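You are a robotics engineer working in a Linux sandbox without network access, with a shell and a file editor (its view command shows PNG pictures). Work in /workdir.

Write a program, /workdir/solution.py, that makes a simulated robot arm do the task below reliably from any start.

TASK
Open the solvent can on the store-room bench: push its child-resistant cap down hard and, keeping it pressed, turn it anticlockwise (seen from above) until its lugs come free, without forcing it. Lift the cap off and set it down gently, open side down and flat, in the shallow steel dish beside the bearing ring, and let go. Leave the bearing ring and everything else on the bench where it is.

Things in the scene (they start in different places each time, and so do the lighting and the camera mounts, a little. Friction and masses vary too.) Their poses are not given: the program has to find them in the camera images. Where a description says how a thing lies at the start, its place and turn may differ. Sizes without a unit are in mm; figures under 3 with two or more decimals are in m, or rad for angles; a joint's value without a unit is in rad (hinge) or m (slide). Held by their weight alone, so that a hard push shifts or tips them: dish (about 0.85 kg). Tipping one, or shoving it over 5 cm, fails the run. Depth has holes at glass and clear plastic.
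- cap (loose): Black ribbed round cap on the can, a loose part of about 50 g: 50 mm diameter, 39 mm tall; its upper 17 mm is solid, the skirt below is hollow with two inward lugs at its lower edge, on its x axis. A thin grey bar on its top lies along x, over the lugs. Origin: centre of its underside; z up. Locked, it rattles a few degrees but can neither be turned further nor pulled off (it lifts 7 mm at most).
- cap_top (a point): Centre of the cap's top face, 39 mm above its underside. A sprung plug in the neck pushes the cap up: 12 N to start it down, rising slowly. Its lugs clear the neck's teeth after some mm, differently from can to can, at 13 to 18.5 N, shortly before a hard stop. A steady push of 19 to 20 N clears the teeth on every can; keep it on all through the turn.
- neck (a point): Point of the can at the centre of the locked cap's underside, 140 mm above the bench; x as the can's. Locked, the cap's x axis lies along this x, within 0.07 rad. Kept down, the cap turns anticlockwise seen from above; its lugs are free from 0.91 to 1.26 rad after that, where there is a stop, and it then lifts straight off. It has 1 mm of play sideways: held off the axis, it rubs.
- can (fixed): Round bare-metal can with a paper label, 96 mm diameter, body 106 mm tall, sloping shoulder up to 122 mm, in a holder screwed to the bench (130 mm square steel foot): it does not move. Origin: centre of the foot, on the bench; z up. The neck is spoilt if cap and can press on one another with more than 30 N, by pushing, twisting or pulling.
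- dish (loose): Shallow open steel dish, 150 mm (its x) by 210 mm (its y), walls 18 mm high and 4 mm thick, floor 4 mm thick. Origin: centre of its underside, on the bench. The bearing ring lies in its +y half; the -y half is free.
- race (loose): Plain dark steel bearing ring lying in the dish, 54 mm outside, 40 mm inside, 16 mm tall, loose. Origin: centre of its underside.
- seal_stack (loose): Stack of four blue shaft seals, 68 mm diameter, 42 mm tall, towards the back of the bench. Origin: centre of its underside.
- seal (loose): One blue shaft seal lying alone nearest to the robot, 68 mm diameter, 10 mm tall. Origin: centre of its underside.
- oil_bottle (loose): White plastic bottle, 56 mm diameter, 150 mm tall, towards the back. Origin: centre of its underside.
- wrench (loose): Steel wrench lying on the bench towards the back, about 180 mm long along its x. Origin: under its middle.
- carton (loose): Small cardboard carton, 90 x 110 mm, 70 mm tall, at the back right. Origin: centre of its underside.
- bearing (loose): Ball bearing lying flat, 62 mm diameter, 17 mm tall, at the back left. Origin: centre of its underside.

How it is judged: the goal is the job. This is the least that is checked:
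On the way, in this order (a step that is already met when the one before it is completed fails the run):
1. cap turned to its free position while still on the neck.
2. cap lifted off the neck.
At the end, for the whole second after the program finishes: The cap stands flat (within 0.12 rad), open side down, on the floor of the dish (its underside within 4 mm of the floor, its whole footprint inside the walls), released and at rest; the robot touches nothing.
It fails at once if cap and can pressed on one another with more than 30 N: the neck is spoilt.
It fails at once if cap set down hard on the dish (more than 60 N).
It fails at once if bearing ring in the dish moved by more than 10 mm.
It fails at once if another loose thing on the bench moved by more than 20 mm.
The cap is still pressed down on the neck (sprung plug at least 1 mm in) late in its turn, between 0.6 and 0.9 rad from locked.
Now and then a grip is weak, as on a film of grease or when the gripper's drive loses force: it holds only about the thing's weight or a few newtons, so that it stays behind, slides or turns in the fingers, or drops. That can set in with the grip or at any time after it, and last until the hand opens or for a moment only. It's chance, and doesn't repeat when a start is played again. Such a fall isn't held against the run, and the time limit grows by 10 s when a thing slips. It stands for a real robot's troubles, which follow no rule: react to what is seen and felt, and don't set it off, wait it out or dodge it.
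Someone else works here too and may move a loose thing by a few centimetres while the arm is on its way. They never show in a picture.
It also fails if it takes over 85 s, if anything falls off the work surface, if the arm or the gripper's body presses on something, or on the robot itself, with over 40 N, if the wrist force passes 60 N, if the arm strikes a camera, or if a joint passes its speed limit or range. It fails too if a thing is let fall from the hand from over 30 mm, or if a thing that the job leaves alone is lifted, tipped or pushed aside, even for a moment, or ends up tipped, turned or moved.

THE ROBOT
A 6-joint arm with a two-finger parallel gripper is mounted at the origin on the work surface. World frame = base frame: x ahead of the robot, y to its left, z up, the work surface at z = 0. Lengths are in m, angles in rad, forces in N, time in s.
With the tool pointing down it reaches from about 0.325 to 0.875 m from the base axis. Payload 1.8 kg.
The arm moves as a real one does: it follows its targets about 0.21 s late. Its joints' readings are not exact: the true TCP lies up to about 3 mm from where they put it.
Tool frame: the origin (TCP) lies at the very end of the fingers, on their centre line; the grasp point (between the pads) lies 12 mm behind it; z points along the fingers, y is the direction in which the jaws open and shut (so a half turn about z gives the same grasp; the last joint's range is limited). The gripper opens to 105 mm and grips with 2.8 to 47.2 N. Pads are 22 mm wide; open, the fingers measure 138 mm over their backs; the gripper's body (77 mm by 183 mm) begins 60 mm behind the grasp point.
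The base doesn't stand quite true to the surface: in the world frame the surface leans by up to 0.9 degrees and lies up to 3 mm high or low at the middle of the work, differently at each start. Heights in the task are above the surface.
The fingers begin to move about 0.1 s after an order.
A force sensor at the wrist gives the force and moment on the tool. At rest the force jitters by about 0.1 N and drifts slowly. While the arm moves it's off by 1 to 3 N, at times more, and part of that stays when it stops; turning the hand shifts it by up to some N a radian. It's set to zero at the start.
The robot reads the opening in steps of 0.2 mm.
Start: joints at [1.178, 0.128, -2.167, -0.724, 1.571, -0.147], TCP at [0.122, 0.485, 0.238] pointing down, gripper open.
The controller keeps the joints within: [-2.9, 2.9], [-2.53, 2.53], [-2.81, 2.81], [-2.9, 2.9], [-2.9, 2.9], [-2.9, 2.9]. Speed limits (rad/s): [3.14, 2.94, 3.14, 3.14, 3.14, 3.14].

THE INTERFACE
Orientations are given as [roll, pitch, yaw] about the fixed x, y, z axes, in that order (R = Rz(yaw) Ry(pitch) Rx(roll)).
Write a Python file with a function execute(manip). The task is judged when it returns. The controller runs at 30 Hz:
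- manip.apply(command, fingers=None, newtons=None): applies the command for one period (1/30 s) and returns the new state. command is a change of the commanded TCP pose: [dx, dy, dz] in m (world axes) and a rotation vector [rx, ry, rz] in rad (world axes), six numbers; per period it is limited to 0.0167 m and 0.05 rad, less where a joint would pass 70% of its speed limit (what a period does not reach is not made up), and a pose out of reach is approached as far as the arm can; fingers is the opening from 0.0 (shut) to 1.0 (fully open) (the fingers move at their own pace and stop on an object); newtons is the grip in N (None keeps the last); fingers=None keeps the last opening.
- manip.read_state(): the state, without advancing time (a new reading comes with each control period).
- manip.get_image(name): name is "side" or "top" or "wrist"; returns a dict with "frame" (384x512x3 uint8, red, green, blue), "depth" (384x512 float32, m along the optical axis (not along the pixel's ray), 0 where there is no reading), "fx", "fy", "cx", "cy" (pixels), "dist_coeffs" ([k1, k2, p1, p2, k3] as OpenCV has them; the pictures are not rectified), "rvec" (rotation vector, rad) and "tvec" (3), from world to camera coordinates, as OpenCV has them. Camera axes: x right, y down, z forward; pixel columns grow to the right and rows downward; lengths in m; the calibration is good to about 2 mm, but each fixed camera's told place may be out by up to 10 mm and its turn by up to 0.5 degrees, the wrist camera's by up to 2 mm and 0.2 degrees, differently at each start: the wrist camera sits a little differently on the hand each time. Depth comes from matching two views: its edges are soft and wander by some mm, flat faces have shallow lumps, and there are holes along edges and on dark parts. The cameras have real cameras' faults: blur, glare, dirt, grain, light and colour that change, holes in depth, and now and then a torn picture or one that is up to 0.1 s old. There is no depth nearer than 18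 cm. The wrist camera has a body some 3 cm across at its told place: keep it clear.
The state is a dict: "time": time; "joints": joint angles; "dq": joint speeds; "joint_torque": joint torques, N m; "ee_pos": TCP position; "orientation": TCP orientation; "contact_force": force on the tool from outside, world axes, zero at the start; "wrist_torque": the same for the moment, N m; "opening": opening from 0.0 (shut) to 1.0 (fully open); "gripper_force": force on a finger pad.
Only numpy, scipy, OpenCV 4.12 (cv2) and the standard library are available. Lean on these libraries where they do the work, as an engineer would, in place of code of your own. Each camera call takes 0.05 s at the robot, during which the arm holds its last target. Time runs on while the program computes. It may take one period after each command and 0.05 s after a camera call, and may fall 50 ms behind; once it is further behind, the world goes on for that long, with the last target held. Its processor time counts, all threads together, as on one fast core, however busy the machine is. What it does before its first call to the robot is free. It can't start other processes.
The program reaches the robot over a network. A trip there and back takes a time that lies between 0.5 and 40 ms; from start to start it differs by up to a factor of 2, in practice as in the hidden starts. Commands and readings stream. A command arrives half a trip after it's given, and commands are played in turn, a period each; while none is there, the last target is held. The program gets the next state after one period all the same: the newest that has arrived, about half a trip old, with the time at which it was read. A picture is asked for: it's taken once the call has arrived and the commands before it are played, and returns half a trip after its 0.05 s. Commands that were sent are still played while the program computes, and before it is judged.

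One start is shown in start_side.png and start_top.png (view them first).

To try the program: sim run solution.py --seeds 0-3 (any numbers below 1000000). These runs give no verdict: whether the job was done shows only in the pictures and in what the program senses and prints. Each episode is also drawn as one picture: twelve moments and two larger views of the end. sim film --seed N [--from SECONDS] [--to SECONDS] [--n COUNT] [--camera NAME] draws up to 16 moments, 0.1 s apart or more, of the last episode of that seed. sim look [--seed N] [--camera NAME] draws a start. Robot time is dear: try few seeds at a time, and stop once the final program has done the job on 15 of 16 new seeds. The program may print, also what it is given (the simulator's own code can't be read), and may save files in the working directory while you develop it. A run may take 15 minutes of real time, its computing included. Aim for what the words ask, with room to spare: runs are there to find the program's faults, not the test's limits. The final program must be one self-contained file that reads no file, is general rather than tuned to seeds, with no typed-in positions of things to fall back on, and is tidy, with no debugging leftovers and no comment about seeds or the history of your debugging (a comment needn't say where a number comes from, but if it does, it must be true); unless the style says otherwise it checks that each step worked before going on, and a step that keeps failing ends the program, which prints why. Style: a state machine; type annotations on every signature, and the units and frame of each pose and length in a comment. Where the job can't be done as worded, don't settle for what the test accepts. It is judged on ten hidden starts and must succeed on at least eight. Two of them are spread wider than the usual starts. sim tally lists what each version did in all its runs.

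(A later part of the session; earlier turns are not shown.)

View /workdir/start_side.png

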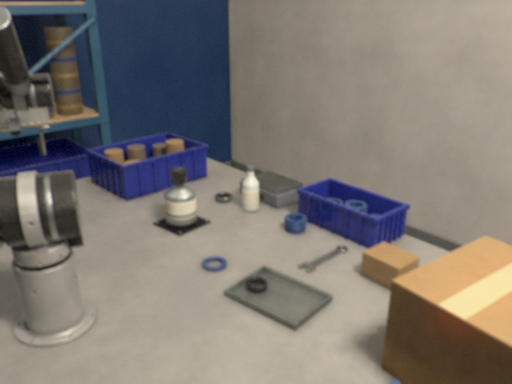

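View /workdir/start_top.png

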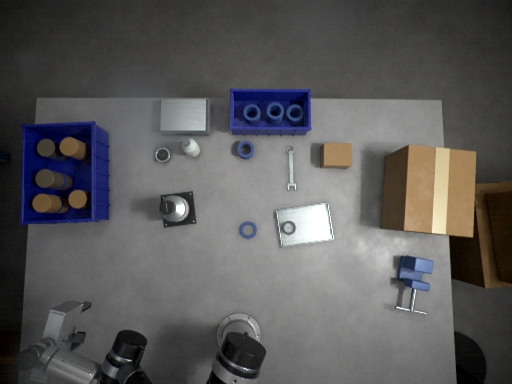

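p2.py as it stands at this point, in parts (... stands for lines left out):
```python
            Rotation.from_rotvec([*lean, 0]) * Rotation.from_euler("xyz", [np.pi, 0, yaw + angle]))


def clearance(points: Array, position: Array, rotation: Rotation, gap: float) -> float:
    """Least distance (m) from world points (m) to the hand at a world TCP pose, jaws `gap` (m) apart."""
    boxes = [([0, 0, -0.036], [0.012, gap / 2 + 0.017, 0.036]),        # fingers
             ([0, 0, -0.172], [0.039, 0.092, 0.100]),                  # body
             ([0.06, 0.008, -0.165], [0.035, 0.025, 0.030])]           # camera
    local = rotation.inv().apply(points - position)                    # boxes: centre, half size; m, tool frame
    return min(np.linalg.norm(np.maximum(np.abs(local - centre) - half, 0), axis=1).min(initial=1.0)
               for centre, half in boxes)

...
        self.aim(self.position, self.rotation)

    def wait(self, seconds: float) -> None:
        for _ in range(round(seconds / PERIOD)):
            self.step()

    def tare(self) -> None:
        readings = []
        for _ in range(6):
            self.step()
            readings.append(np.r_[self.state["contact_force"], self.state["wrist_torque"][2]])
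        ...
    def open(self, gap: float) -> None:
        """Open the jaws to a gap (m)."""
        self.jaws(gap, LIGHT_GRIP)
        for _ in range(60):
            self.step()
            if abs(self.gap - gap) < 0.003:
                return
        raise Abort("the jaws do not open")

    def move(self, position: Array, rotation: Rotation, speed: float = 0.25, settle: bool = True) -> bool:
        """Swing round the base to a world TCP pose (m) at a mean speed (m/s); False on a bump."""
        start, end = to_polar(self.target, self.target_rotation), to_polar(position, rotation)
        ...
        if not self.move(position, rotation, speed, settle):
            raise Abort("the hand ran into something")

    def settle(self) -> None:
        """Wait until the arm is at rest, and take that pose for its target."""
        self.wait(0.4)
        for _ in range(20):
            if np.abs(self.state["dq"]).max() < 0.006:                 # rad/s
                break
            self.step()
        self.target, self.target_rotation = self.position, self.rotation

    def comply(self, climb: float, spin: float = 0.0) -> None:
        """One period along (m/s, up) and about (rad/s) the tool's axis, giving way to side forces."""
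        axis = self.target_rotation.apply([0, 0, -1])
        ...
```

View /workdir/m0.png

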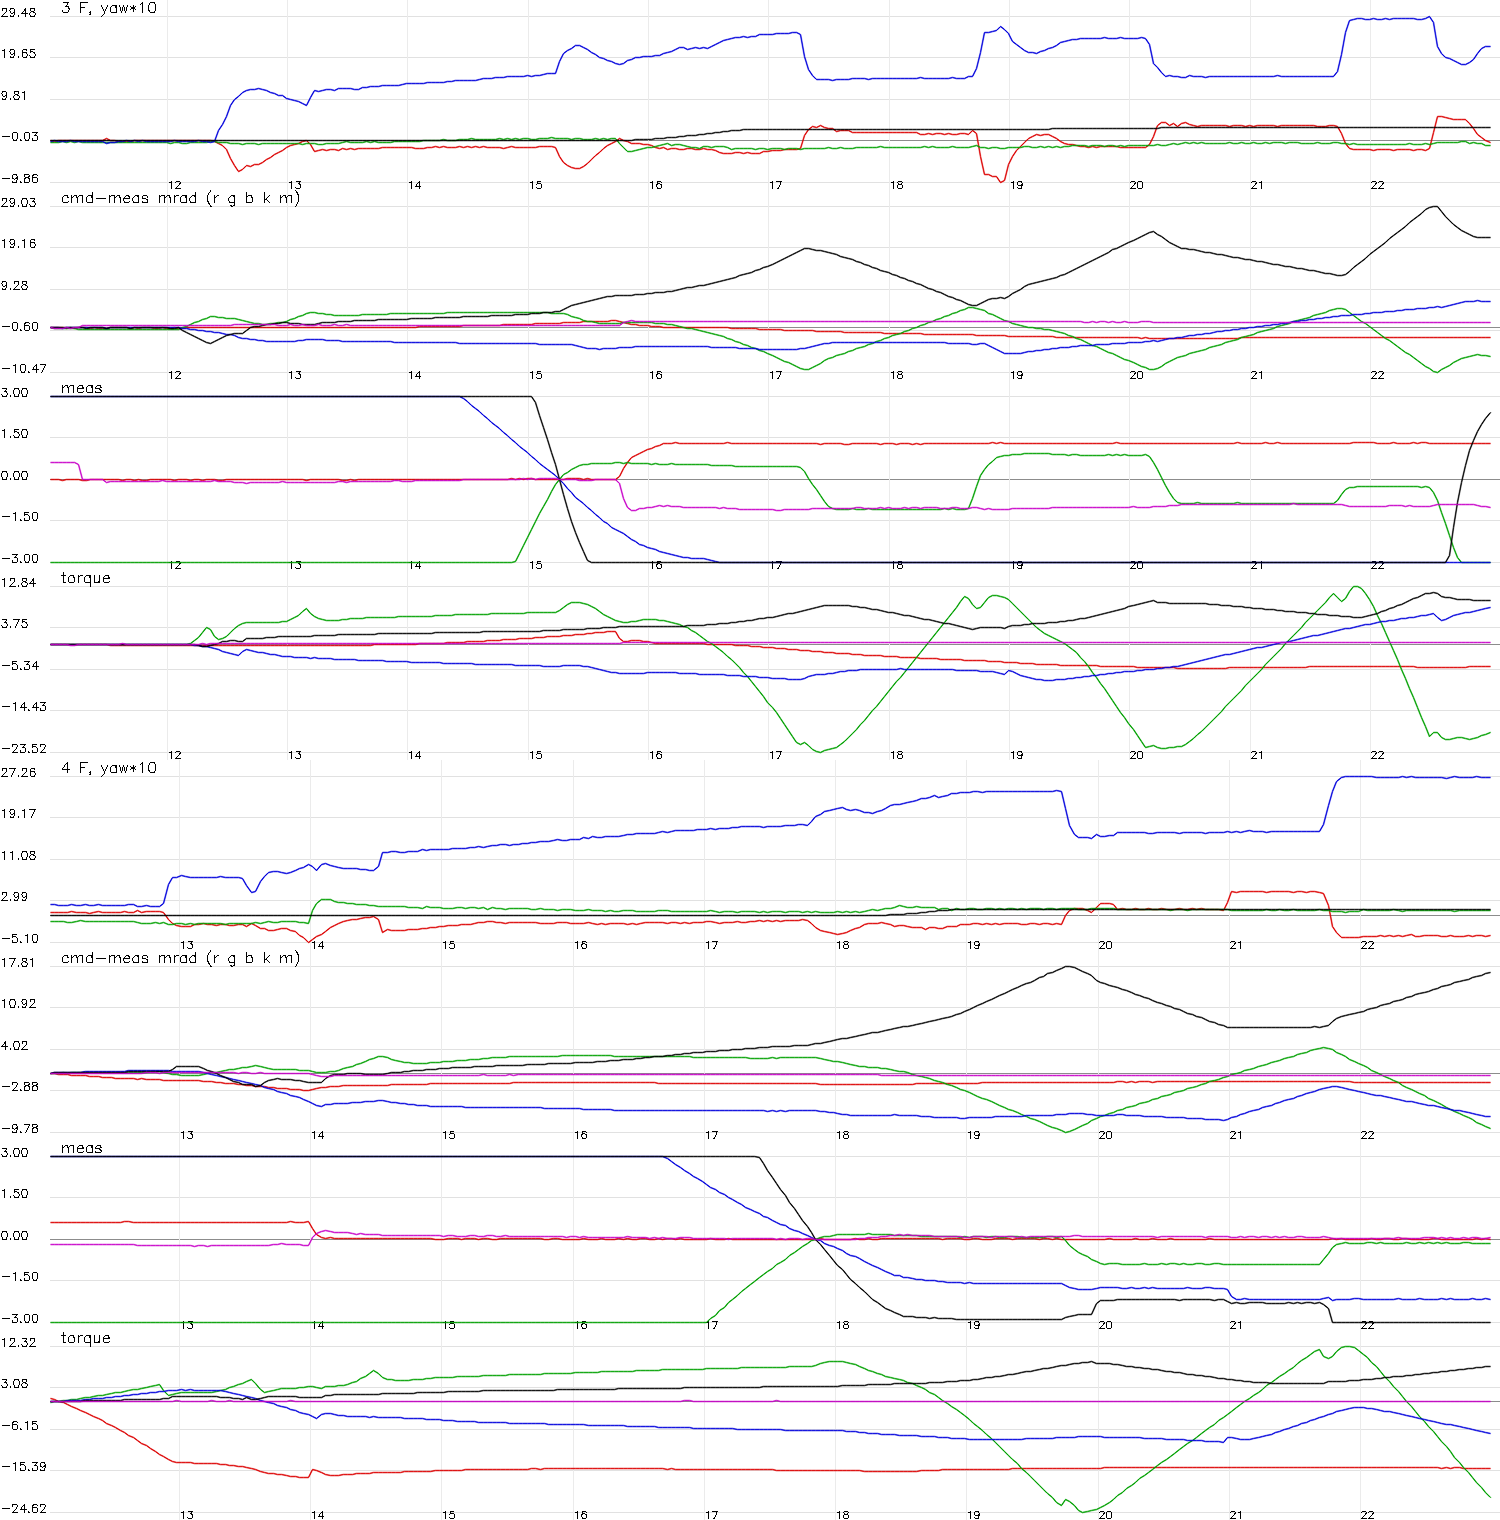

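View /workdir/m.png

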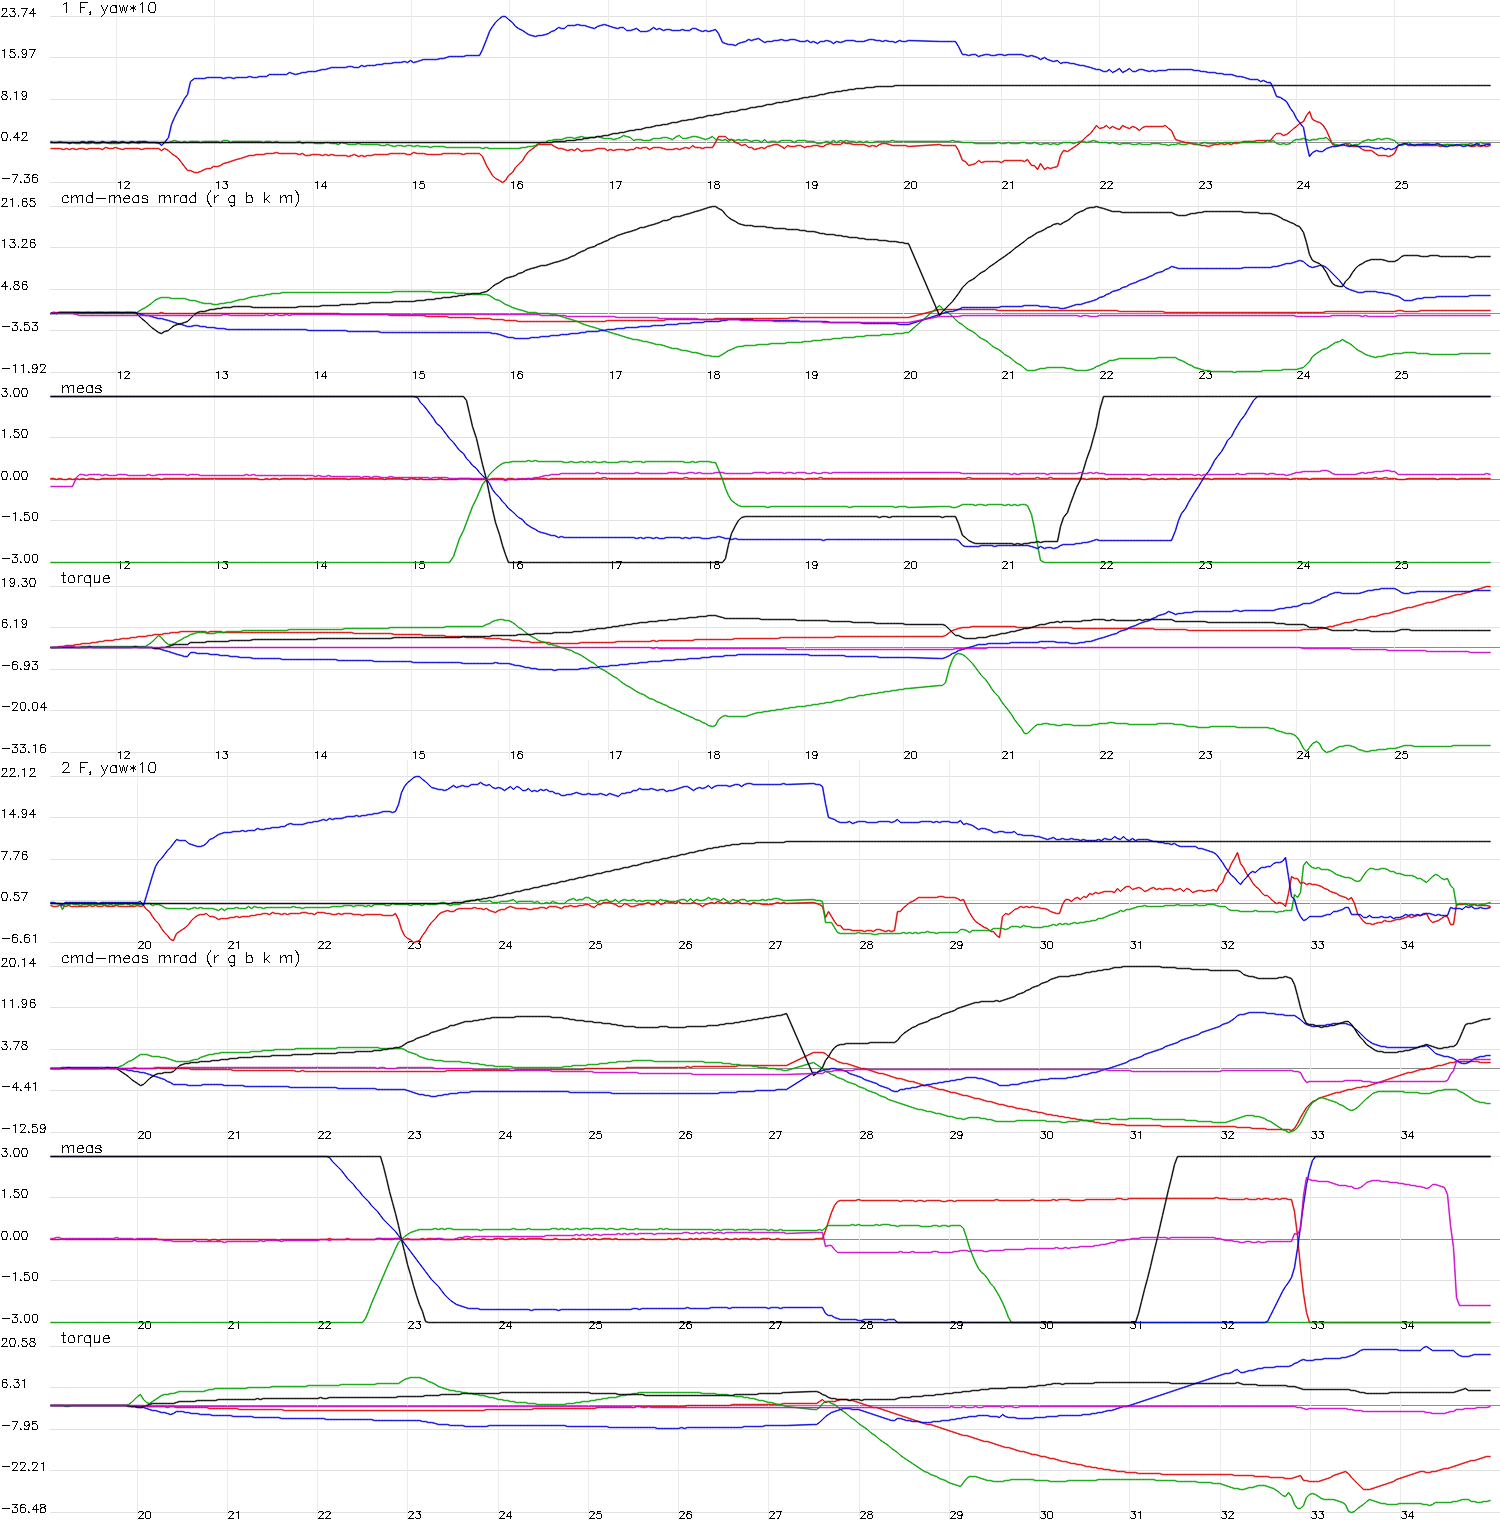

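```bash
cd /workdir; python3 - <<'E'
s=open('p1.py').read()
def rep(a,b):
    global s
    assert s.count(a)==1,a
    s=s.replace(a,b)
rep("RING_RADIUS = 0.027\n","")
rep("from dataclasses import dataclass\n","from collections import Counter, deque\nfrom dataclasses import dataclass\n")
rep('''MAP_HIGH = np.array([0.98, 0.65])
''','''MAP_HIGH = np.array([0.98, 0.65])
PAD_CENTRE = 0.012                         # m from the TCP back along the fingers

# How the job is done.
LIGHT_GRIP = 5.0                           # N, until the hand is centred on the cap
FIRM_GRIP = 45.0                           # N
GRIP_DEPTH = 0.025                         # m of the fingertips below the cap's top
CLEAR_GAP = 0.068                          # m between the pads around a cap on the bench or in the dish
PUSH = 19.5                                # N, down on the cap
MAX_PUSH = 24.0                            # N, above which the hand backs off
MAX_TWIST = 0.2                            # N m, above which the cap would be forced
BUMP = 15.0                                # N, which stops a move through the air
FREE_TURN = 1.085                          # rad from locked: middle of the range where the lugs are free
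TRAVEL_HEIGHT = 0.22                       # m, TCP: a held cap passes over can and bottle
LOOK_HEIGHT = 0.245                        # m, TCP: the wrist camera has depth on the locked cap
''')
a=s.index("@dataclass\nclass Dish"); b=s.index("def find_dish")
s=s[:a]+'''@dataclass
class Dish:
    centre: Array                          # m, world xy
    yaw: float                             # rad, world, modulo pi
    ring: Optional[Array] = None           # m, dish-frame xy of points seen on the bearing ring

    def local(self, points: Array) -> Array:
        """Dish-frame xy (m) of world points (m)."""
        return (points[..., :2] - self.centre) @ rot2(self.yaw)

    def free_spot(self) -> Array:
        """The place on the floor (m, world xy) that is furthest from both walls and ring."""
        places = np.c_[np.zeros(25), np.linspace(-0.06, 0.06, 25)]     # m, dish frame
        room = np.minimum(-rim_distance(places), cdist(places, self.ring).min(axis=1))
        return self.centre + rot2(self.yaw) @ places[room.argmax()]


'''+s[b:]
rep("from scipy.spatial.transform","from scipy.spatial.distance import cdist\nfrom scipy.spatial.transform")
a=s.index("    if known is None:\n        local"); b=s.index("def find_cap_top")
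s=s[:a]+'''    local = dish.local(raised)
    ring = local[rim_distance(local) < -0.010]
    ring = ring[::len(ring) // 400 + 1]
    ring = ring[np.sum(cdist(ring, ring) < 0.008, axis=1) >= 6]        # without stray points
    if len(ring) >= 40 and np.ptp(ring, axis=0).min() > 0.035:
        return Dish(dish.centre, dish.yaw, ring)
    return None if known is None else Dish(dish.centre, dish.yaw, known.ring)


'''+s[b:]
s+='''

@dataclass
class Cap:
    """A loose cap, lying any way up."""
    centre: Array                          # m, world: middle of its body
    axis: Array                            # unit vector, world

    def cylindrical(self, points: Array) -> tuple[Array, Array]:
        """Distances (m) of world points (m) along the axis from the centre, and from the axis."""
        along = (points - self.centre) @ self.axis
        return along, np.linalg.norm(points - self.centre - np.outer(along, self.axis), axis=1)

    def distance(self, points: Array) -> Array:
        """Signed distance (m, outwards) of world points (m) from the cap's envelope."""
        along, out = self.cylindrical(points)
        return np.maximum(np.abs(along) - CAP_HEIGHT / 2, out - CAP_RADIUS)

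    def half_height(self) -> float:
        """How far (m) its lowest point lies below its centre."""
        return abs(self.axis[2]) * CAP_HEIGHT / 2 + np.hypot(*self.axis[:2]) * CAP_RADIUS

    def shows_top(self, view: View) -> bool:
        """Whether the end that the axis points to, which must face the camera, is the closed one."""
        along, out = self.cylindrical(view.points)
        return np.sum((out < 0.011) & (np.abs(along - CAP_HEIGHT / 2) < 0.006)) > 50


def fit_cap(points: Array, bench: Bench) -> Cap:
    """Fit the cap's envelope to world points (m); the axis points to the higher of its ends."""
    def cap_of(q: Array) -> Cap:           # centre (m, world), then the axis's bearing and elevation (rad)
        return Cap(q[:3], np.r_[rot2(q[3]) @ [np.cos(q[4]), 0], np.sin(q[4])])

    def misfit(q: Array) -> Array:         # m
        cap = cap_of(q)
        return np.r_[cap.distance(points), 10 * min(bench.height(cap.centre) - cap.half_height(), 0)]

    points = points[::len(points) // 250 + 1]
    middle, top = points[:, :2].mean(axis=0), np.percentile(points[:, 2], 90)
    starts = [np.r_[middle, top - CAP_HEIGHT / 2, 0, 1.5]]
    starts += [np.r_[middle, top - CAP_RADIUS, angle, 0] for angle in np.arange(4) * np.pi / 4]
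    fits = [least_squares(misfit, start, loss="soft_l1", f_scale=0.001, x_scale=[1, 1, 1, 40, 40], max_nfev=20)
            for start in starts]
    cap = cap_of(min(fits, key=lambda fit: fit.cost).x)
    return Cap(cap.centre, cap.axis * np.copysign(1, cap.axis[2]))


def find_loose_cap(view: View, before: View) -> Optional[Cap]:
    """The cap in a wrist view: a lump of its size where the first top view showed nothing tall."""
    cell = 0.003                           # m
    heights = view.height_map(MAP_LOW, MAP_HIGH, cell)
    lumps, _ = ndimage.label(ndimage.binary_closing(heights > 0.026, np.ones((3, 3))), np.ones((3, 3)))
    for cells in ndimage.value_indices(lumps, ignore_value=0).values():
        middle, sides, _ = cv2.minAreaRect(np.float32(np.transpose(cells)))
        short, long = cell * (np.sort(sides) + 1)                      # m
        if not (0.033 < short < 0.062 and 0.042 < long < 0.074 and np.nanmax(heights[cells]) < 0.085):
            continue
        middle = MAP_LOW + cell * np.array(middle)
        earlier = before.heights[np.linalg.norm(before.points[:, :2] - middle, axis=1) < 0.025]
        if np.sum(earlier > 0.028) < 0.25 * len(earlier):
            near = np.linalg.norm(view.points[:, :2] - middle, axis=1) < 0.037
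            return fit_cap(view.points[near & (view.heights > 0.026)], view.bench)
    return None
'''
t=open('p2.py').read()
s+=t[:t.index("    def comply")]
rep('''def clearance(''','''def within_reach(position: Array, rotation: Rotation) -> bool:
    """Whether a low world TCP pose (m) keeps the last joint in range and the wrist off the bench."""
    radius, angle, _, yaw, *_ = to_polar(position, rotation)
    outwards = (rotation.apply([0, 0, -1])[:2] @ rot2(angle))[0]       # sine of the lean away from the base
    return abs(yaw) < 2.2 and outwards > -0.35 and REACH[0] < radius + 0.3 * outwards < REACH[1] - 0.03


def clearance(''')
rep('''def clearance(points: Array, position: Array, rotation: Rotation, gap: float) -> float:
    """Least distance (m) from world points (m) to the hand at a world TCP pose, jaws `gap` (m) apart."""
    boxes = [([0, 0, -0.036], [0.012, gap / 2 + 0.017, 0.036]),        # fingers
             ([0, 0, -0.172], [0.039, 0.092, 0.100]),                  # body
             ([0.06, 0.008, -0.165], [0.035, 0.025, 0.030])]           # camera
    local = rotation.inv().apply(points - position)                    # boxes: centre, half size; m, tool frame
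''','''def clearance(points: Array, position: Array, rotation: Rotation) -> float:
    """Least distance (m) from world points (m) to the hand at a world TCP pose (m)."""
    # Centre and half size, m, tool frame.
    boxes = [([0, 0, -0.036], [0.012, CLEAR_GAP / 2 + 0.017, 0.036]),  # fingers
             ([0, 0, -0.172], [0.039, 0.092, 0.100]),                  # body
             ([0.06, 0.008, -0.165], [0.035, 0.025, 0.030])]           # camera
    local = (points - position) @ rotation.as_matrix()
''')
a=s.index("    def move(self"); b=s.index("    def settle")
s=s[:a]+'''    def move(self, position: Array, rotation: Rotation, speed: float = 0.25, settle: bool = True,
             proceed: Callable[[], bool] = lambda: True) -> bool:
        """Swing round the base to a world TCP pose (m) at a mean speed (m/s).

        Stops short and returns False as soon as `proceed` does.
        """
        start = to_polar(self.target, self.target_rotation)
        change = to_polar(position, rotation) - start
        turn = np.hypot(max(abs(change[3]), abs(change[1] + change[3])), np.hypot(*change[4:]))   # rad
        seconds = max(np.linalg.norm(position - self.target) / speed, turn / 0.72, 0.5)
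        before = self.force
        for progress in ease(round(seconds / PERIOD)):
            self.aim(*from_polar(start + progress * change))
            if np.linalg.norm(self.force - before) > BUMP:
                self.halt()
                raise Abort("the hand ran into something")
            if not proceed():
                self.settle()
                return False
        if settle:
            self.settle()
        return True

'''+s[b:]
rep('''    def tare(self) -> None:
''','''    def tare(self) -> None:
        """Take the present wrist force and twist for zero."""
''')
s+='''    def comply(self, climb: float, spin: float = 0.0, tolerate: float = 0.7) -> None:
        """One period up (m/s) and anticlockwise about (rad/s) the tool's axis.

        The hand gives way to the side force beyond `tolerate` (N), and climbs more slowly under it.
        """
        axis = self.target_rotation.apply([0, 0, -1])
        side = self.force - axis * (self.force @ axis)
        load = np.linalg.norm(side)
        give = side / max(load, 1e-6) * np.clip(0.0006 * (load - tolerate), 0, 0.005)   # m/s, world
        climb /= 1 + (load / 5.0) ** 2
        self.step((give + climb * axis) * PERIOD, spin * axis * PERIOD)


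# ---------------------------------------------------------------- the job

class State(Enum):
    SURVEY = auto()
    LOCATE_DISH = auto()
    LOCATE_CAN = auto()
    GRIP = auto()
    PRESS = auto()
    TURN = auto()
    LIFT = auto()
    CARRY = auto()
    SET_DOWN = auto()
    INSPECT = auto()
    LET_GO = auto()
    PICK_UP = auto()
    DONE = auto()


@dataclass
class Hold:
    """How the cap sits in the hand."""
    centre: Array                          # m, tool frame: middle of the cap
    axis: Array                            # unit vector to its top, tool frame
    lean: float                            # rad about the tool's y with which it is to be set down


class Job:
    """The state machine: each state is a method that checks its work and returns the next state."""

    MAX_VISITS = 5

    overview: View                         # top camera, before the cap is moved
    can_guesses: list[Array]               # m, world xy
    dish_guesses: list[Array]              # m, world xy
    dish: Dish
    surroundings: View                     # latest wide wrist view of where the hand is to go down
    camera_error: Array                    # m, xy, in axes that turn with the tool's yaw: seen less true place
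    cap_top: Array                         # m, world: centre of the cap's top while it is on the neck
    locked_yaw: float                      # rad, world, modulo pi: the bar of the locked cap
    seat: Array                            # m, world: TCP when the cap was gripped on the neck
    hold: Hold
    set_yaw: float                         # rad, world: yaw of the tool for setting the cap down
    loose_cap: Cap                         # its axis points to its top

    def __init__(self, manip: Any) -> None:
        self.manip = manip
        self.arm = Arm(manip)
        self.bench = Bench(np.zeros(3))
        self.turned = 0.0                  # rad of the cap from locked, anticlockwise
        self.trouble = ""

    def run(self) -> None:
        actions: dict[State, Callable[[], State]] = {
            State.SURVEY: self.survey, State.LOCATE_DISH: self.locate_dish, State.LOCATE_CAN: self.locate_can,
            State.GRIP: self.grip, State.PRESS: self.press, State.TURN: self.turn, State.LIFT: self.lift,
            State.CARRY: self.carry, State.SET_DOWN: self.set_down, State.INSPECT: self.inspect,
            State.LET_GO: self.let_go, State.PICK_UP: self.pick_up}
        visits: Counter[State] = Counter()
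        state = State.SURVEY
        while state is not State.DONE:
            visits[state] += 1
            if visits[state] > self.MAX_VISITS:
                raise Abort(f"{self.trouble}, after {self.MAX_VISITS} tries at {state.name}")
            print(f"{self.arm.state['time']:5.1f} s  {state.name}")
            state = actions[state]()

    # ---- helpers

    def setback(self, why: str, then: State) -> State:
        """Report a failed check and pass on the state that deals with it."""
        self.trouble = why
        print(f"         {why}")
        return then

    def holding(self) -> bool:
        """Whether the cap keeps the jaws apart."""
        return CAP_HEIGHT - 0.005 < self.arm.gap < 2 * CAP_RADIUS + 0.005

    def firm(self) -> bool:
        """Whether the cap is held with about the grip that was ordered."""
        return self.holding() and self.arm.state["gripper_force"] > 0.7 * FIRM_GRIP

    def close_on_cap(self) -> bool:
        """Close lightly, let the hand centre itself, then tighten; True if the grip is firm."""
        arm = self.arm
        arm.tare()
        arm.jaws(0.0, LIGHT_GRIP)
        for _ in periods(2.0):
            arm.comply(0.0)
            touching = self.holding() and arm.state["gripper_force"] > 0.5 * LIGHT_GRIP
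            if touching and np.linalg.norm(arm.force[:2]) < 3.0:
                break
        for newtons in np.linspace(LIGHT_GRIP, FIRM_GRIP, 6):
            arm.jaws(0.0, newtons)
            for _ in periods(1.0):
                arm.comply(0.0)
                if np.linalg.norm(arm.force[:2]) < 6.0:
                    break
        arm.wait(0.2)
        return self.firm()

    def rise(self, height: float) -> None:
        """Take the TCP straight up to at least a height (m)."""
        arm = self.arm
        if self.bench.height(arm.target) < height - 0.01:
            arm.move(self.bench.point(arm.target, height), arm.target_rotation, 0.18, settle=False)

    def look_from(self, xy: Array, height: float, yaw: float) -> View:
        """Wrist view with the TCP at a height (m) over world xy (m), at a world yaw (rad)."""
        radius = np.hypot(*xy[:2])
        xy = xy[:2] * np.clip(radius, REACH[0] + 0.01, REACH[1] - 0.06) / radius
        self.arm.move(self.bench.point(xy, height), self.bench.tool_down(yaw))
        return View(self.manip, "wrist")

    def corrected(self, seen: Array) -> Array:
        """A world point (m) in the present wrist view, freed of the camera's mounting error."""
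        return seen - np.r_[rot2(self.arm.yaw) @ self.camera_error, 0]

    def read_turn(self, view: View, top: Array) -> None:
        """Update the cap's turn from its bar, if that shows; `top` is its top centre (m, world)."""
        bar = find_bar(view, top)
        if bar is not None:
            self.turned = wrap(bar - self.locked_yaw - FREE_TURN / 2, np.pi) + FREE_TURN / 2

    def obstacles(self, xy: Array, above: float) -> Array:
        """World points (m) around world xy (m) on things higher than `above` (m)."""
        wide, near = self.overview, self.surroundings
        points = np.vstack([wide.points[(wide.heights > 0.06) & (wide.heights < TRAVEL_HEIGHT)],
                            near.points[near.heights > above][::4]])
        points = points[np.linalg.norm(points[:, :2] - xy[:2], axis=1) < 0.28]
        return points[::len(points) // 3000 + 1]

    def rest_pose(self, spot: Array, yaw: float) -> tuple[Array, Rotation]:
        """World TCP pose (m) at a world yaw (rad) with the held cap on the dish's floor at world xy (m)."""
        rotation = self.bench.tool_down(yaw) * Rotation.from_euler("y", self.hold.lean)
        height = DISH_FLOOR + Cap(np.zeros(3), rotation.apply(self.hold.axis)).half_height()
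        return self.bench.point(spot, height) - rotation.apply(self.hold.centre), rotation

    def choose_set_yaw(self) -> float:
        """World yaw (rad) for setting down: room around the hand, and the camera facing away from the base."""
        spot = self.dish.free_spot()
        points = self.obstacles(spot, 0.03)
        options = []
        for offset in np.linspace(-2.1, 2.1, 29):
            pose = self.rest_pose(spot, bearing(spot) + offset)
            if within_reach(*pose):
                # A leaning hand is best off leaning sideways, where the arm is free both ways.
                awkward = abs(abs(offset) - np.pi / 2) if self.hold.lean else abs(offset)
                options.append((min(clearance(points, *pose), 0.045) - 0.005 * awkward, bearing(spot) + offset))
        if not options:
            raise Abort("the dish is out of reach")
        return max(options)[1]

    # ---- states

    def survey(self) -> State:
        """Find the can and the dish roughly with the fixed cameras."""
        self.overview = View(self.manip, "top")
        self.can_guesses = guess_cans(self.overview)
        self.dish_guesses = guess_dishes([self.overview, View(self.manip, "side")])
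        self.rise(LOOK_HEIGHT + 0.025)
        return State.LOCATE_DISH

    def locate_dish(self) -> State:
        """Measure the dish and the ring with the wrist camera while the hand is still empty."""
        for guess in self.dish_guesses:
            view = self.look_from(guess - rot2(bearing(guess)) @ [0.02, 0], LOOK_HEIGHT + 0.015, bearing(guess))
            dish = find_dish(view, guess, None)
            if dish is not None:
                self.dish, self.surroundings, self.bench = dish, view, view.bench
                return State.LOCATE_CAN
        return self.setback("no dish in sight", State.SURVEY)

    def locate_can(self) -> State:
        """Measure the cap at two yaws of the hand; the difference gives the camera's mounting error."""
        for guess in self.can_guesses:
            tops, yaws, bars = [], [], []
            for offset in (0.7, -0.6):     # rad from the bearing; the turn starts at the second
                view = self.look_from(guess, LOOK_HEIGHT, bearing(guess) + offset)
                top = find_cap_top(view, guess, NECK_HEIGHT + CAP_HEIGHT)
                if top is None:
                    break
                guess = top[:2]
                tops.append(top)
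                yaws.append(self.arm.yaw)
                bars.append(find_bar(view, top))
            bars = [bar for bar in bars if bar is not None]
            if len(tops) == 2 and bars and np.linalg.norm(tops[1] - tops[0]) < 0.007:
                self.camera_error = np.linalg.solve(rot2(yaws[1]) - rot2(yaws[0]), (tops[1] - tops[0])[:2])
                self.cap_top, self.locked_yaw = self.corrected(tops[1]), bars[-1]
                return State.GRIP
        return self.setback("no capped can in sight", State.SURVEY)

    def grip(self) -> State:
        """Take hold of the cap on the neck."""
        arm = self.arm
        arm.move(self.cap_top - GRIP_DEPTH * self.bench.up, self.bench.tool_down(arm.yaw), 0.07)
        if not self.close_on_cap():
            return self.setback("the grip is weak", State.LET_GO)
        self.seat = arm.position
        self.hold = Hold(np.array([0, 0, CAP_HEIGHT / 2 - GRIP_DEPTH]), np.array([0, 0, -1.0]), 0.0)
        return State.LIFT if abs(self.turned - FREE_TURN) < 0.08 else State.PRESS

    def press(self) -> State:
        """Push the cap down to its stop in one unbroken, slowing stroke.

        A joint that has come to rest sticks and starts again with a jerk of some 10 N, so the
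        stroke ends on the force that is due once the arm has caught up, and is not trimmed.
        """
        arm = self.arm
        recent = deque([arm.force[2]] * 3, maxlen=3)                   # N
        for _ in periods(16.0):
            arm.comply(-np.clip(0.00035 * (PUSH + 0.5 - recent[-1]), 0.0008, 0.004))
            recent.append(arm.force[2])
            travel = self.seat[2] - arm.position[2]                    # m
            if not self.firm() or travel > 0.015 or (travel > 0.004 and recent[-1] < 7.0):
                return self.setback("the fingers slid down the cap", State.LET_GO)
            if recent[-1] > 15.0 and recent[-1] + 0.7 * (recent[-1] - recent[0]) > PUSH - 0.5:
                for _ in periods(0.4):
                    arm.comply(0.0, tolerate=3.0)
                return State.TURN
        return self.setback("the push did not build up", State.LET_GO)

    def turn(self) -> State:
        """Turn the pressed cap to the middle of its free range, and see that its bar came along."""
        arm = self.arm
        start_yaw, start_turn = arm.yaw, self.turned
        left = FREE_TURN - self.turned     # rad still to be commanded
        for count in periods(9.0):
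            if arm.force[2] > MAX_PUSH:
                arm.comply(0.005, tolerate=np.inf)
            else:
                limit = min(0.4, 0.4 * count * PERIOD)                 # rad/s, slow where the teeth are
                spin = np.clip(4 * left, -limit, limit)
                arm.comply(0.0, spin, tolerate=4.0)
                left -= spin * PERIOD
            self.turned = start_turn + wrap(arm.yaw - start_yaw)
            if not self.firm() or arm.force[2] < 10.0:
                return self.setback("the cap slipped in the turn", State.LET_GO)
            if abs(arm.twist) > MAX_TWIST:
                for _ in periods(0.1):
                    arm.comply(0.0, np.sign(arm.twist))
                return self.setback("the cap resists the turn", State.LET_GO)
            if abs(self.turned - FREE_TURN) < 0.015:
                break
        self.read_turn(View(self.manip, "wrist"), arm.position + GRIP_DEPTH * self.bench.up)
        if abs(self.turned - FREE_TURN) > 0.08:
            return self.setback("the cap did not follow the hand", State.LET_GO)
        return State.LIFT

    def lift(self) -> State:
        """Let the plug's spring out and draw the cap off the neck, without pulling."""
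        arm = self.arm
        for _ in periods(16.0):
            rise = self.bench.height(arm.position) + GRIP_DEPTH - CAP_HEIGHT - NECK_HEIGHT   # m above locked
            if rise > 0.027:
                self.rise(TRAVEL_HEIGHT)
                if not self.holding():
                    return self.setback("the cap stayed behind", State.LET_GO)
                return State.CARRY
            unloading = 1.5 < arm.force[2] < 11.0                      # the wrist springs sideways here
            arm.comply(0.003 if unloading else 0.005 if rise < 0.006 else 0.014)
            if arm.force[2] < -7.0:
                arm.halt()
                return self.setback("the cap is caught on the neck", State.LET_GO)
            if not self.holding() or (rise < 0.012 and not self.firm()):
                return self.setback("the grip went weak on the neck", State.LET_GO)
        return self.setback("the cap rubs on the neck", State.LET_GO)

    def carry(self) -> State:
        """Bring the cap down over the dish in stages, looking each time whether the dish has moved."""
        arm = self.arm
        self.set_yaw = self.choose_set_yaw()
        for height in (TRAVEL_HEIGHT, 0.07, 0.07, 0.07):               # m, TCP
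            high, spot = height == TRAVEL_HEIGHT, self.dish.free_spot()
            if not arm.move(self.bench.point(spot, height), self.bench.tool_down(self.set_yaw),
                            0.2 if high else 0.12, proceed=self.holding):
                return self.setback("the cap fell from the hand", State.INSPECT)
            view = View(self.manip, "wrist")
            dish = find_dish(view, self.dish.centre, self.dish)
            if dish is None:
                break
            self.dish = dish
            if high:
                self.surroundings, self.bench = view, view.bench
                self.set_yaw = self.choose_set_yaw()
                if abs(wrap(self.set_yaw - arm.yaw)) > 0.2:
                    arm.move(arm.target, self.bench.tool_down(self.set_yaw), settle=False)
            elif np.linalg.norm(dish.free_spot() - spot) < 0.012:
                return State.SET_DOWN
        self.rise(TRAVEL_HEIGHT)
        return self.setback("the dish is not where it was seen", State.CARRY)

    def set_down(self) -> State:
        """Lower the cap until the floor is felt, let go and draw the fingers back."""
        arm = self.arm
        rest, rotation = self.rest_pose(self.dish.free_spot(), self.set_yaw)
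        # The slow part starts high enough for a cap that has slid down to the fingertips.
        arm.move(rest + [0, 0, GRIP_DEPTH + 0.003], rotation, 0.05, proceed=self.holding)
        arm.tare()
        felt = 0                           # periods in a row
        for _ in periods(8.0):
            if not self.holding():
                return self.setback("the cap fell from the hand", State.INSPECT)
            above = arm.position[2] - rest[2]                          # m
            felt = felt + 1 if arm.force[2] > (4.0 if above > 0.006 else 2.5) else 0
            if felt >= 2 or above < -0.006:                            # a weak grip slides instead of pressing
                break
            arm.step(np.array([0, 0, -PERIOD * (0.014 if above > 0.009 else 0.005)]))
        else:
            self.rise(TRAVEL_HEIGHT)
            return self.setback("the cap did not reach the dish's floor", State.CARRY)
        arm.halt()
        arm.jaws(0.0, LIGHT_GRIP)
        arm.wait(0.2)
        arm.open(CLEAR_GAP)
        arm.move(arm.target + rotation.apply([0, 0, -0.045]), rotation, 0.06, settle=False)
        return State.INSPECT

    def inspect(self) -> State:
        """Find the loose cap; the job is done if it stands flat on the dish's floor, top up."""
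        arm = self.arm
        here = arm.position[:2]
        self.rise(TRAVEL_HEIGHT)
        arm.open(FULL_OPENING)
        view = self.look_from(here - rot2(arm.yaw) @ [0.02, 0], TRAVEL_HEIGHT, arm.yaw)
        cap = find_loose_cap(view, self.overview)
        for angle in bearing(here) + np.array([0.0, -0.6, 0.6]):       # rad: a wider search
            if cap is None:
                view = self.look_from(rot2(angle) @ [np.hypot(*here) - 0.05, 0], 0.36, angle)
                cap = find_loose_cap(view, self.overview)
        if cap is not None and np.linalg.norm(cap.centre - arm.position + [0, 0, 0.2]) > 0.07:
            view = self.look_from(cap.centre, TRAVEL_HEIGHT, bearing(cap.centre))
            cap = find_loose_cap(view, self.overview)
        if cap is None:
            return self.setback("the cap is not to be seen on the bench", State.LET_GO)

        self.surroundings, self.bench = view, view.bench
        centre = self.corrected(cap.centre)
        dish = find_dish(view, self.dish.centre, self.dish) or self.dish
        inside = rim_distance(dish.local(cap.centre)) < -CAP_RADIUS
        flat = cap.axis @ self.bench.up > np.cos(0.08)
        on_floor = abs(self.bench.height(cap.centre) - CAP_HEIGHT / 2 - DISH_FLOOR) < 0.003
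        if cap.axis[2] < 0.7:              # on its side: its ends show only from aslant
            if cap.axis[2] < 0.2 and cap.axis[:2] @ cap.centre[:2] < 0:
                cap.axis = -cap.axis
            facing = bearing(centre) + np.clip(wrap(bearing(cap.axis) - bearing(centre)) + np.array([-1.57, 1.57]), -2, 2)
            view = self.look_from(centre[:2] + rot2(bearing(cap.axis)) @ [0.19, 0], TRAVEL_HEIGHT,
                                  facing[np.abs(facing - bearing(centre)).argmin()])
        self.loose_cap = Cap(centre, cap.axis if cap.shows_top(view) else -cap.axis)
        if inside and flat and on_floor and self.loose_cap.axis[2] > 0:
            return State.DONE
        return self.setback("the cap does not stand in the dish", State.PICK_UP)

    def let_go(self) -> State:
        """Ease off the push, open the hand and see how the cap now sits on the neck."""
        arm = self.arm
        for _ in periods(6.0):
            if arm.force[2] < 4.0:
                break
            arm.comply(0.005)
        arm.open(FULL_OPENING)
        self.rise(TRAVEL_HEIGHT)
        yaw = bearing(self.cap_top) - 0.6 + np.clip(self.turned, 0, FREE_TURN)
        view = self.look_from(self.cap_top, LOOK_HEIGHT, yaw)
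        for raised in (0.0, 0.018):        # m: down on the neck, or resting on top of it
            top = find_cap_top(view, self.cap_top, NECK_HEIGHT + CAP_HEIGHT + raised)
            if top is not None:
                self.cap_top = self.corrected(top)
                self.read_turn(view, top)
                if view.bench.height(top) > NECK_HEIGHT + CAP_HEIGHT + 0.009:   # its lugs are out already
                    self.turned = FREE_TURN
                return State.GRIP
        return self.setback("the cap is not on the neck", State.INSPECT)

    def pick_up(self) -> State:
        """Pick the loose cap up across its diameter.

        One that is not top up is taken with the hand leaning one way, to be set down leaning the
        other: a quarter turn that stands up a lying cap, and lays down one that is upside down.
        """
        arm, cap = self.arm, self.loose_cap
        tilt = np.arccos(np.clip(cap.axis[2], -1, 1))                  # rad from top up
        if np.sin(tilt) < 0.15:
            yaws = bearing(cap.centre) + np.linspace(-2.1, 2.1, 29)
        else:
            yaws = bearing(cap.axis) + np.array([0, np.pi])
        points = self.obstacles(cap.centre, 0.009)
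        points = points[cap.distance(points) > 0.008]
        options = []
        for yaw in yaws:
            for lean in np.radians([0, -20, 20, -33, 33, -45, 45]):
                rotation = self.bench.tool_down(yaw) * Rotation.from_euler("y", lean)
                pads = cap.centre + 0.005 * (cap.axis if tilt < 2.3 else -cap.axis)
                position = pads + rotation.apply([0, 0, PAD_CENTRE])
                if not within_reach(position, rotation):
                    continue
                axis = rotation.inv().apply(cap.axis)
                upright = np.arctan2(axis[0], -axis[2])                # rad: the lean that would stand it up
                hold = Hold(rotation.inv().apply(cap.centre - position), axis,
                            0.0 if abs(upright) < 0.15 else np.clip(upright, -0.8, 0.8))
                merit = (50 * min(clearance(points, position, rotation), 0.015)
                         - abs(upright - hold.lean) - 0.1 * abs(lean) - 0.02 * abs(wrap(yaw - arm.yaw)))
                options.append((merit, position, rotation, hold))
        if not options:
            raise Abort("the cap lies out of reach")
        _, position, rotation, self.hold = max(options, key=lambda option: option[0])

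        arm.jaws(CLEAR_GAP, LIGHT_GRIP)
        arm.move(self.bench.point(position, TRAVEL_HEIGHT), rotation, settle=False)
        arm.move(position + [0, 0, 0.045], rotation, 0.15, settle=False)
        arm.tare()
        if not arm.move(position, rotation, 0.035, proceed=lambda: np.linalg.norm(arm.force) < 5.0):
            return self.setback("the fingers met something beside the cap", State.INSPECT)
        if not self.close_on_cap():
            arm.open(CLEAR_GAP)
            return self.setback("the grip on the loose cap is weak", State.INSPECT)
        self.rise(TRAVEL_HEIGHT)
        if not self.holding():
            return self.setback("the cap stayed behind", State.INSPECT)
        return State.CARRY


def execute(manip: Any) -> None:
    cv2.setNumThreads(1)
    try:
        Job(manip).run()
        print("Done: the cap stands in the dish.")
    except Abort as reason:
        print(f"Stopped: {reason}.")
'''
rep('''def ease(''','''def periods(seconds: float) -> range:
    """The control periods in a time (s)."""
    return range(round(seconds / PERIOD))


def ease(''')
rep("        for _ in range(round(seconds / PERIOD)):\n            self.step()","        for _ in periods(seconds):\n            self.step()")
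rep("for _ in range(60):","for _ in periods(3.0):");rep("for _ in range(20):","for _ in periods(0.7):");rep("for _ in range(6):","for _ in periods(0.2):")
open('solution.py','w').write(s)
E
./run.sh 3-6 solution.py; python3 pl.py 3 4 5 6
```

View /workdir/m.png

```text
seed 3: ran (42.0 s, 0.42 s of it while the program computed)
   {'wrist_N': 23.74, 'joint_speed': 0.42}
    KEY 911668 0.0 s SURVEY | 1.1 s LOCATE_DISH | 3.6 s LOCATE_CAN | 8.5 s GRIP | 11.7 s PRESS | 16.8 s TURN | 20.6 s LIFT | 28.2 s CARRY | 32.5 s SET_DOWN | 38.1 s INSPECT | Done: the cap stands in the dish.
seed 4: ran (47.48 s, 0.38 s of it while the program computed)
   {'wrist_N': 21.25, 'joint_speed': 0.42}
    KEY 292439 0.0 s SURVEY | 1.2 s LOCATE_DISH | 3.3 s LOCATE_CAN | 8.6 s GRIP | 11.8 s PRESS | 21.0 s TURN | 24.9 s LIFT | 33.3 s CARRY | 38.0 s SET_DOWN | 43.5 s INSPECT | Done: the cap stands in the dish.
seed 5: ran (46.2 s, 0.37 s of it while the program computed)
   {'wrist_N': 19.7, 'joint_speed': 0.42}
    KEY 801657 0.0 s SURVEY | 1.2 s LOCATE_DISH | 4.7 s LOCATE_CAN | 10.4 s GRIP | 13.7 s PRESS | 19.2 s TURN | 23.0 s LIFT | 31.3 s CARRY | 36.6 s SET_DOWN | 42.2 s INSPECT | Done: the cap stands in the dish.
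seed 6: ran (65.79 s, 0.42 s of it while the program computed)
   {'wrist_N': 20.42, 'joint_speed': 0.42}
    KEY 206679 0.0 s SURVEY | 1.2 s LOCATE_DISH | 5.1 s LOCATE_CAN | 11.0 s GRIP | 14.3 s PRESS | 26.0 s TURN | 29.8 s LIFT | 40.2 s CARRY | the dish is not where it was seen | 50.6 s CARRY | 56.2 s SET_DOWN | 61.8 s INSPECT | Done: the cap stands in the dish.
4 run
```

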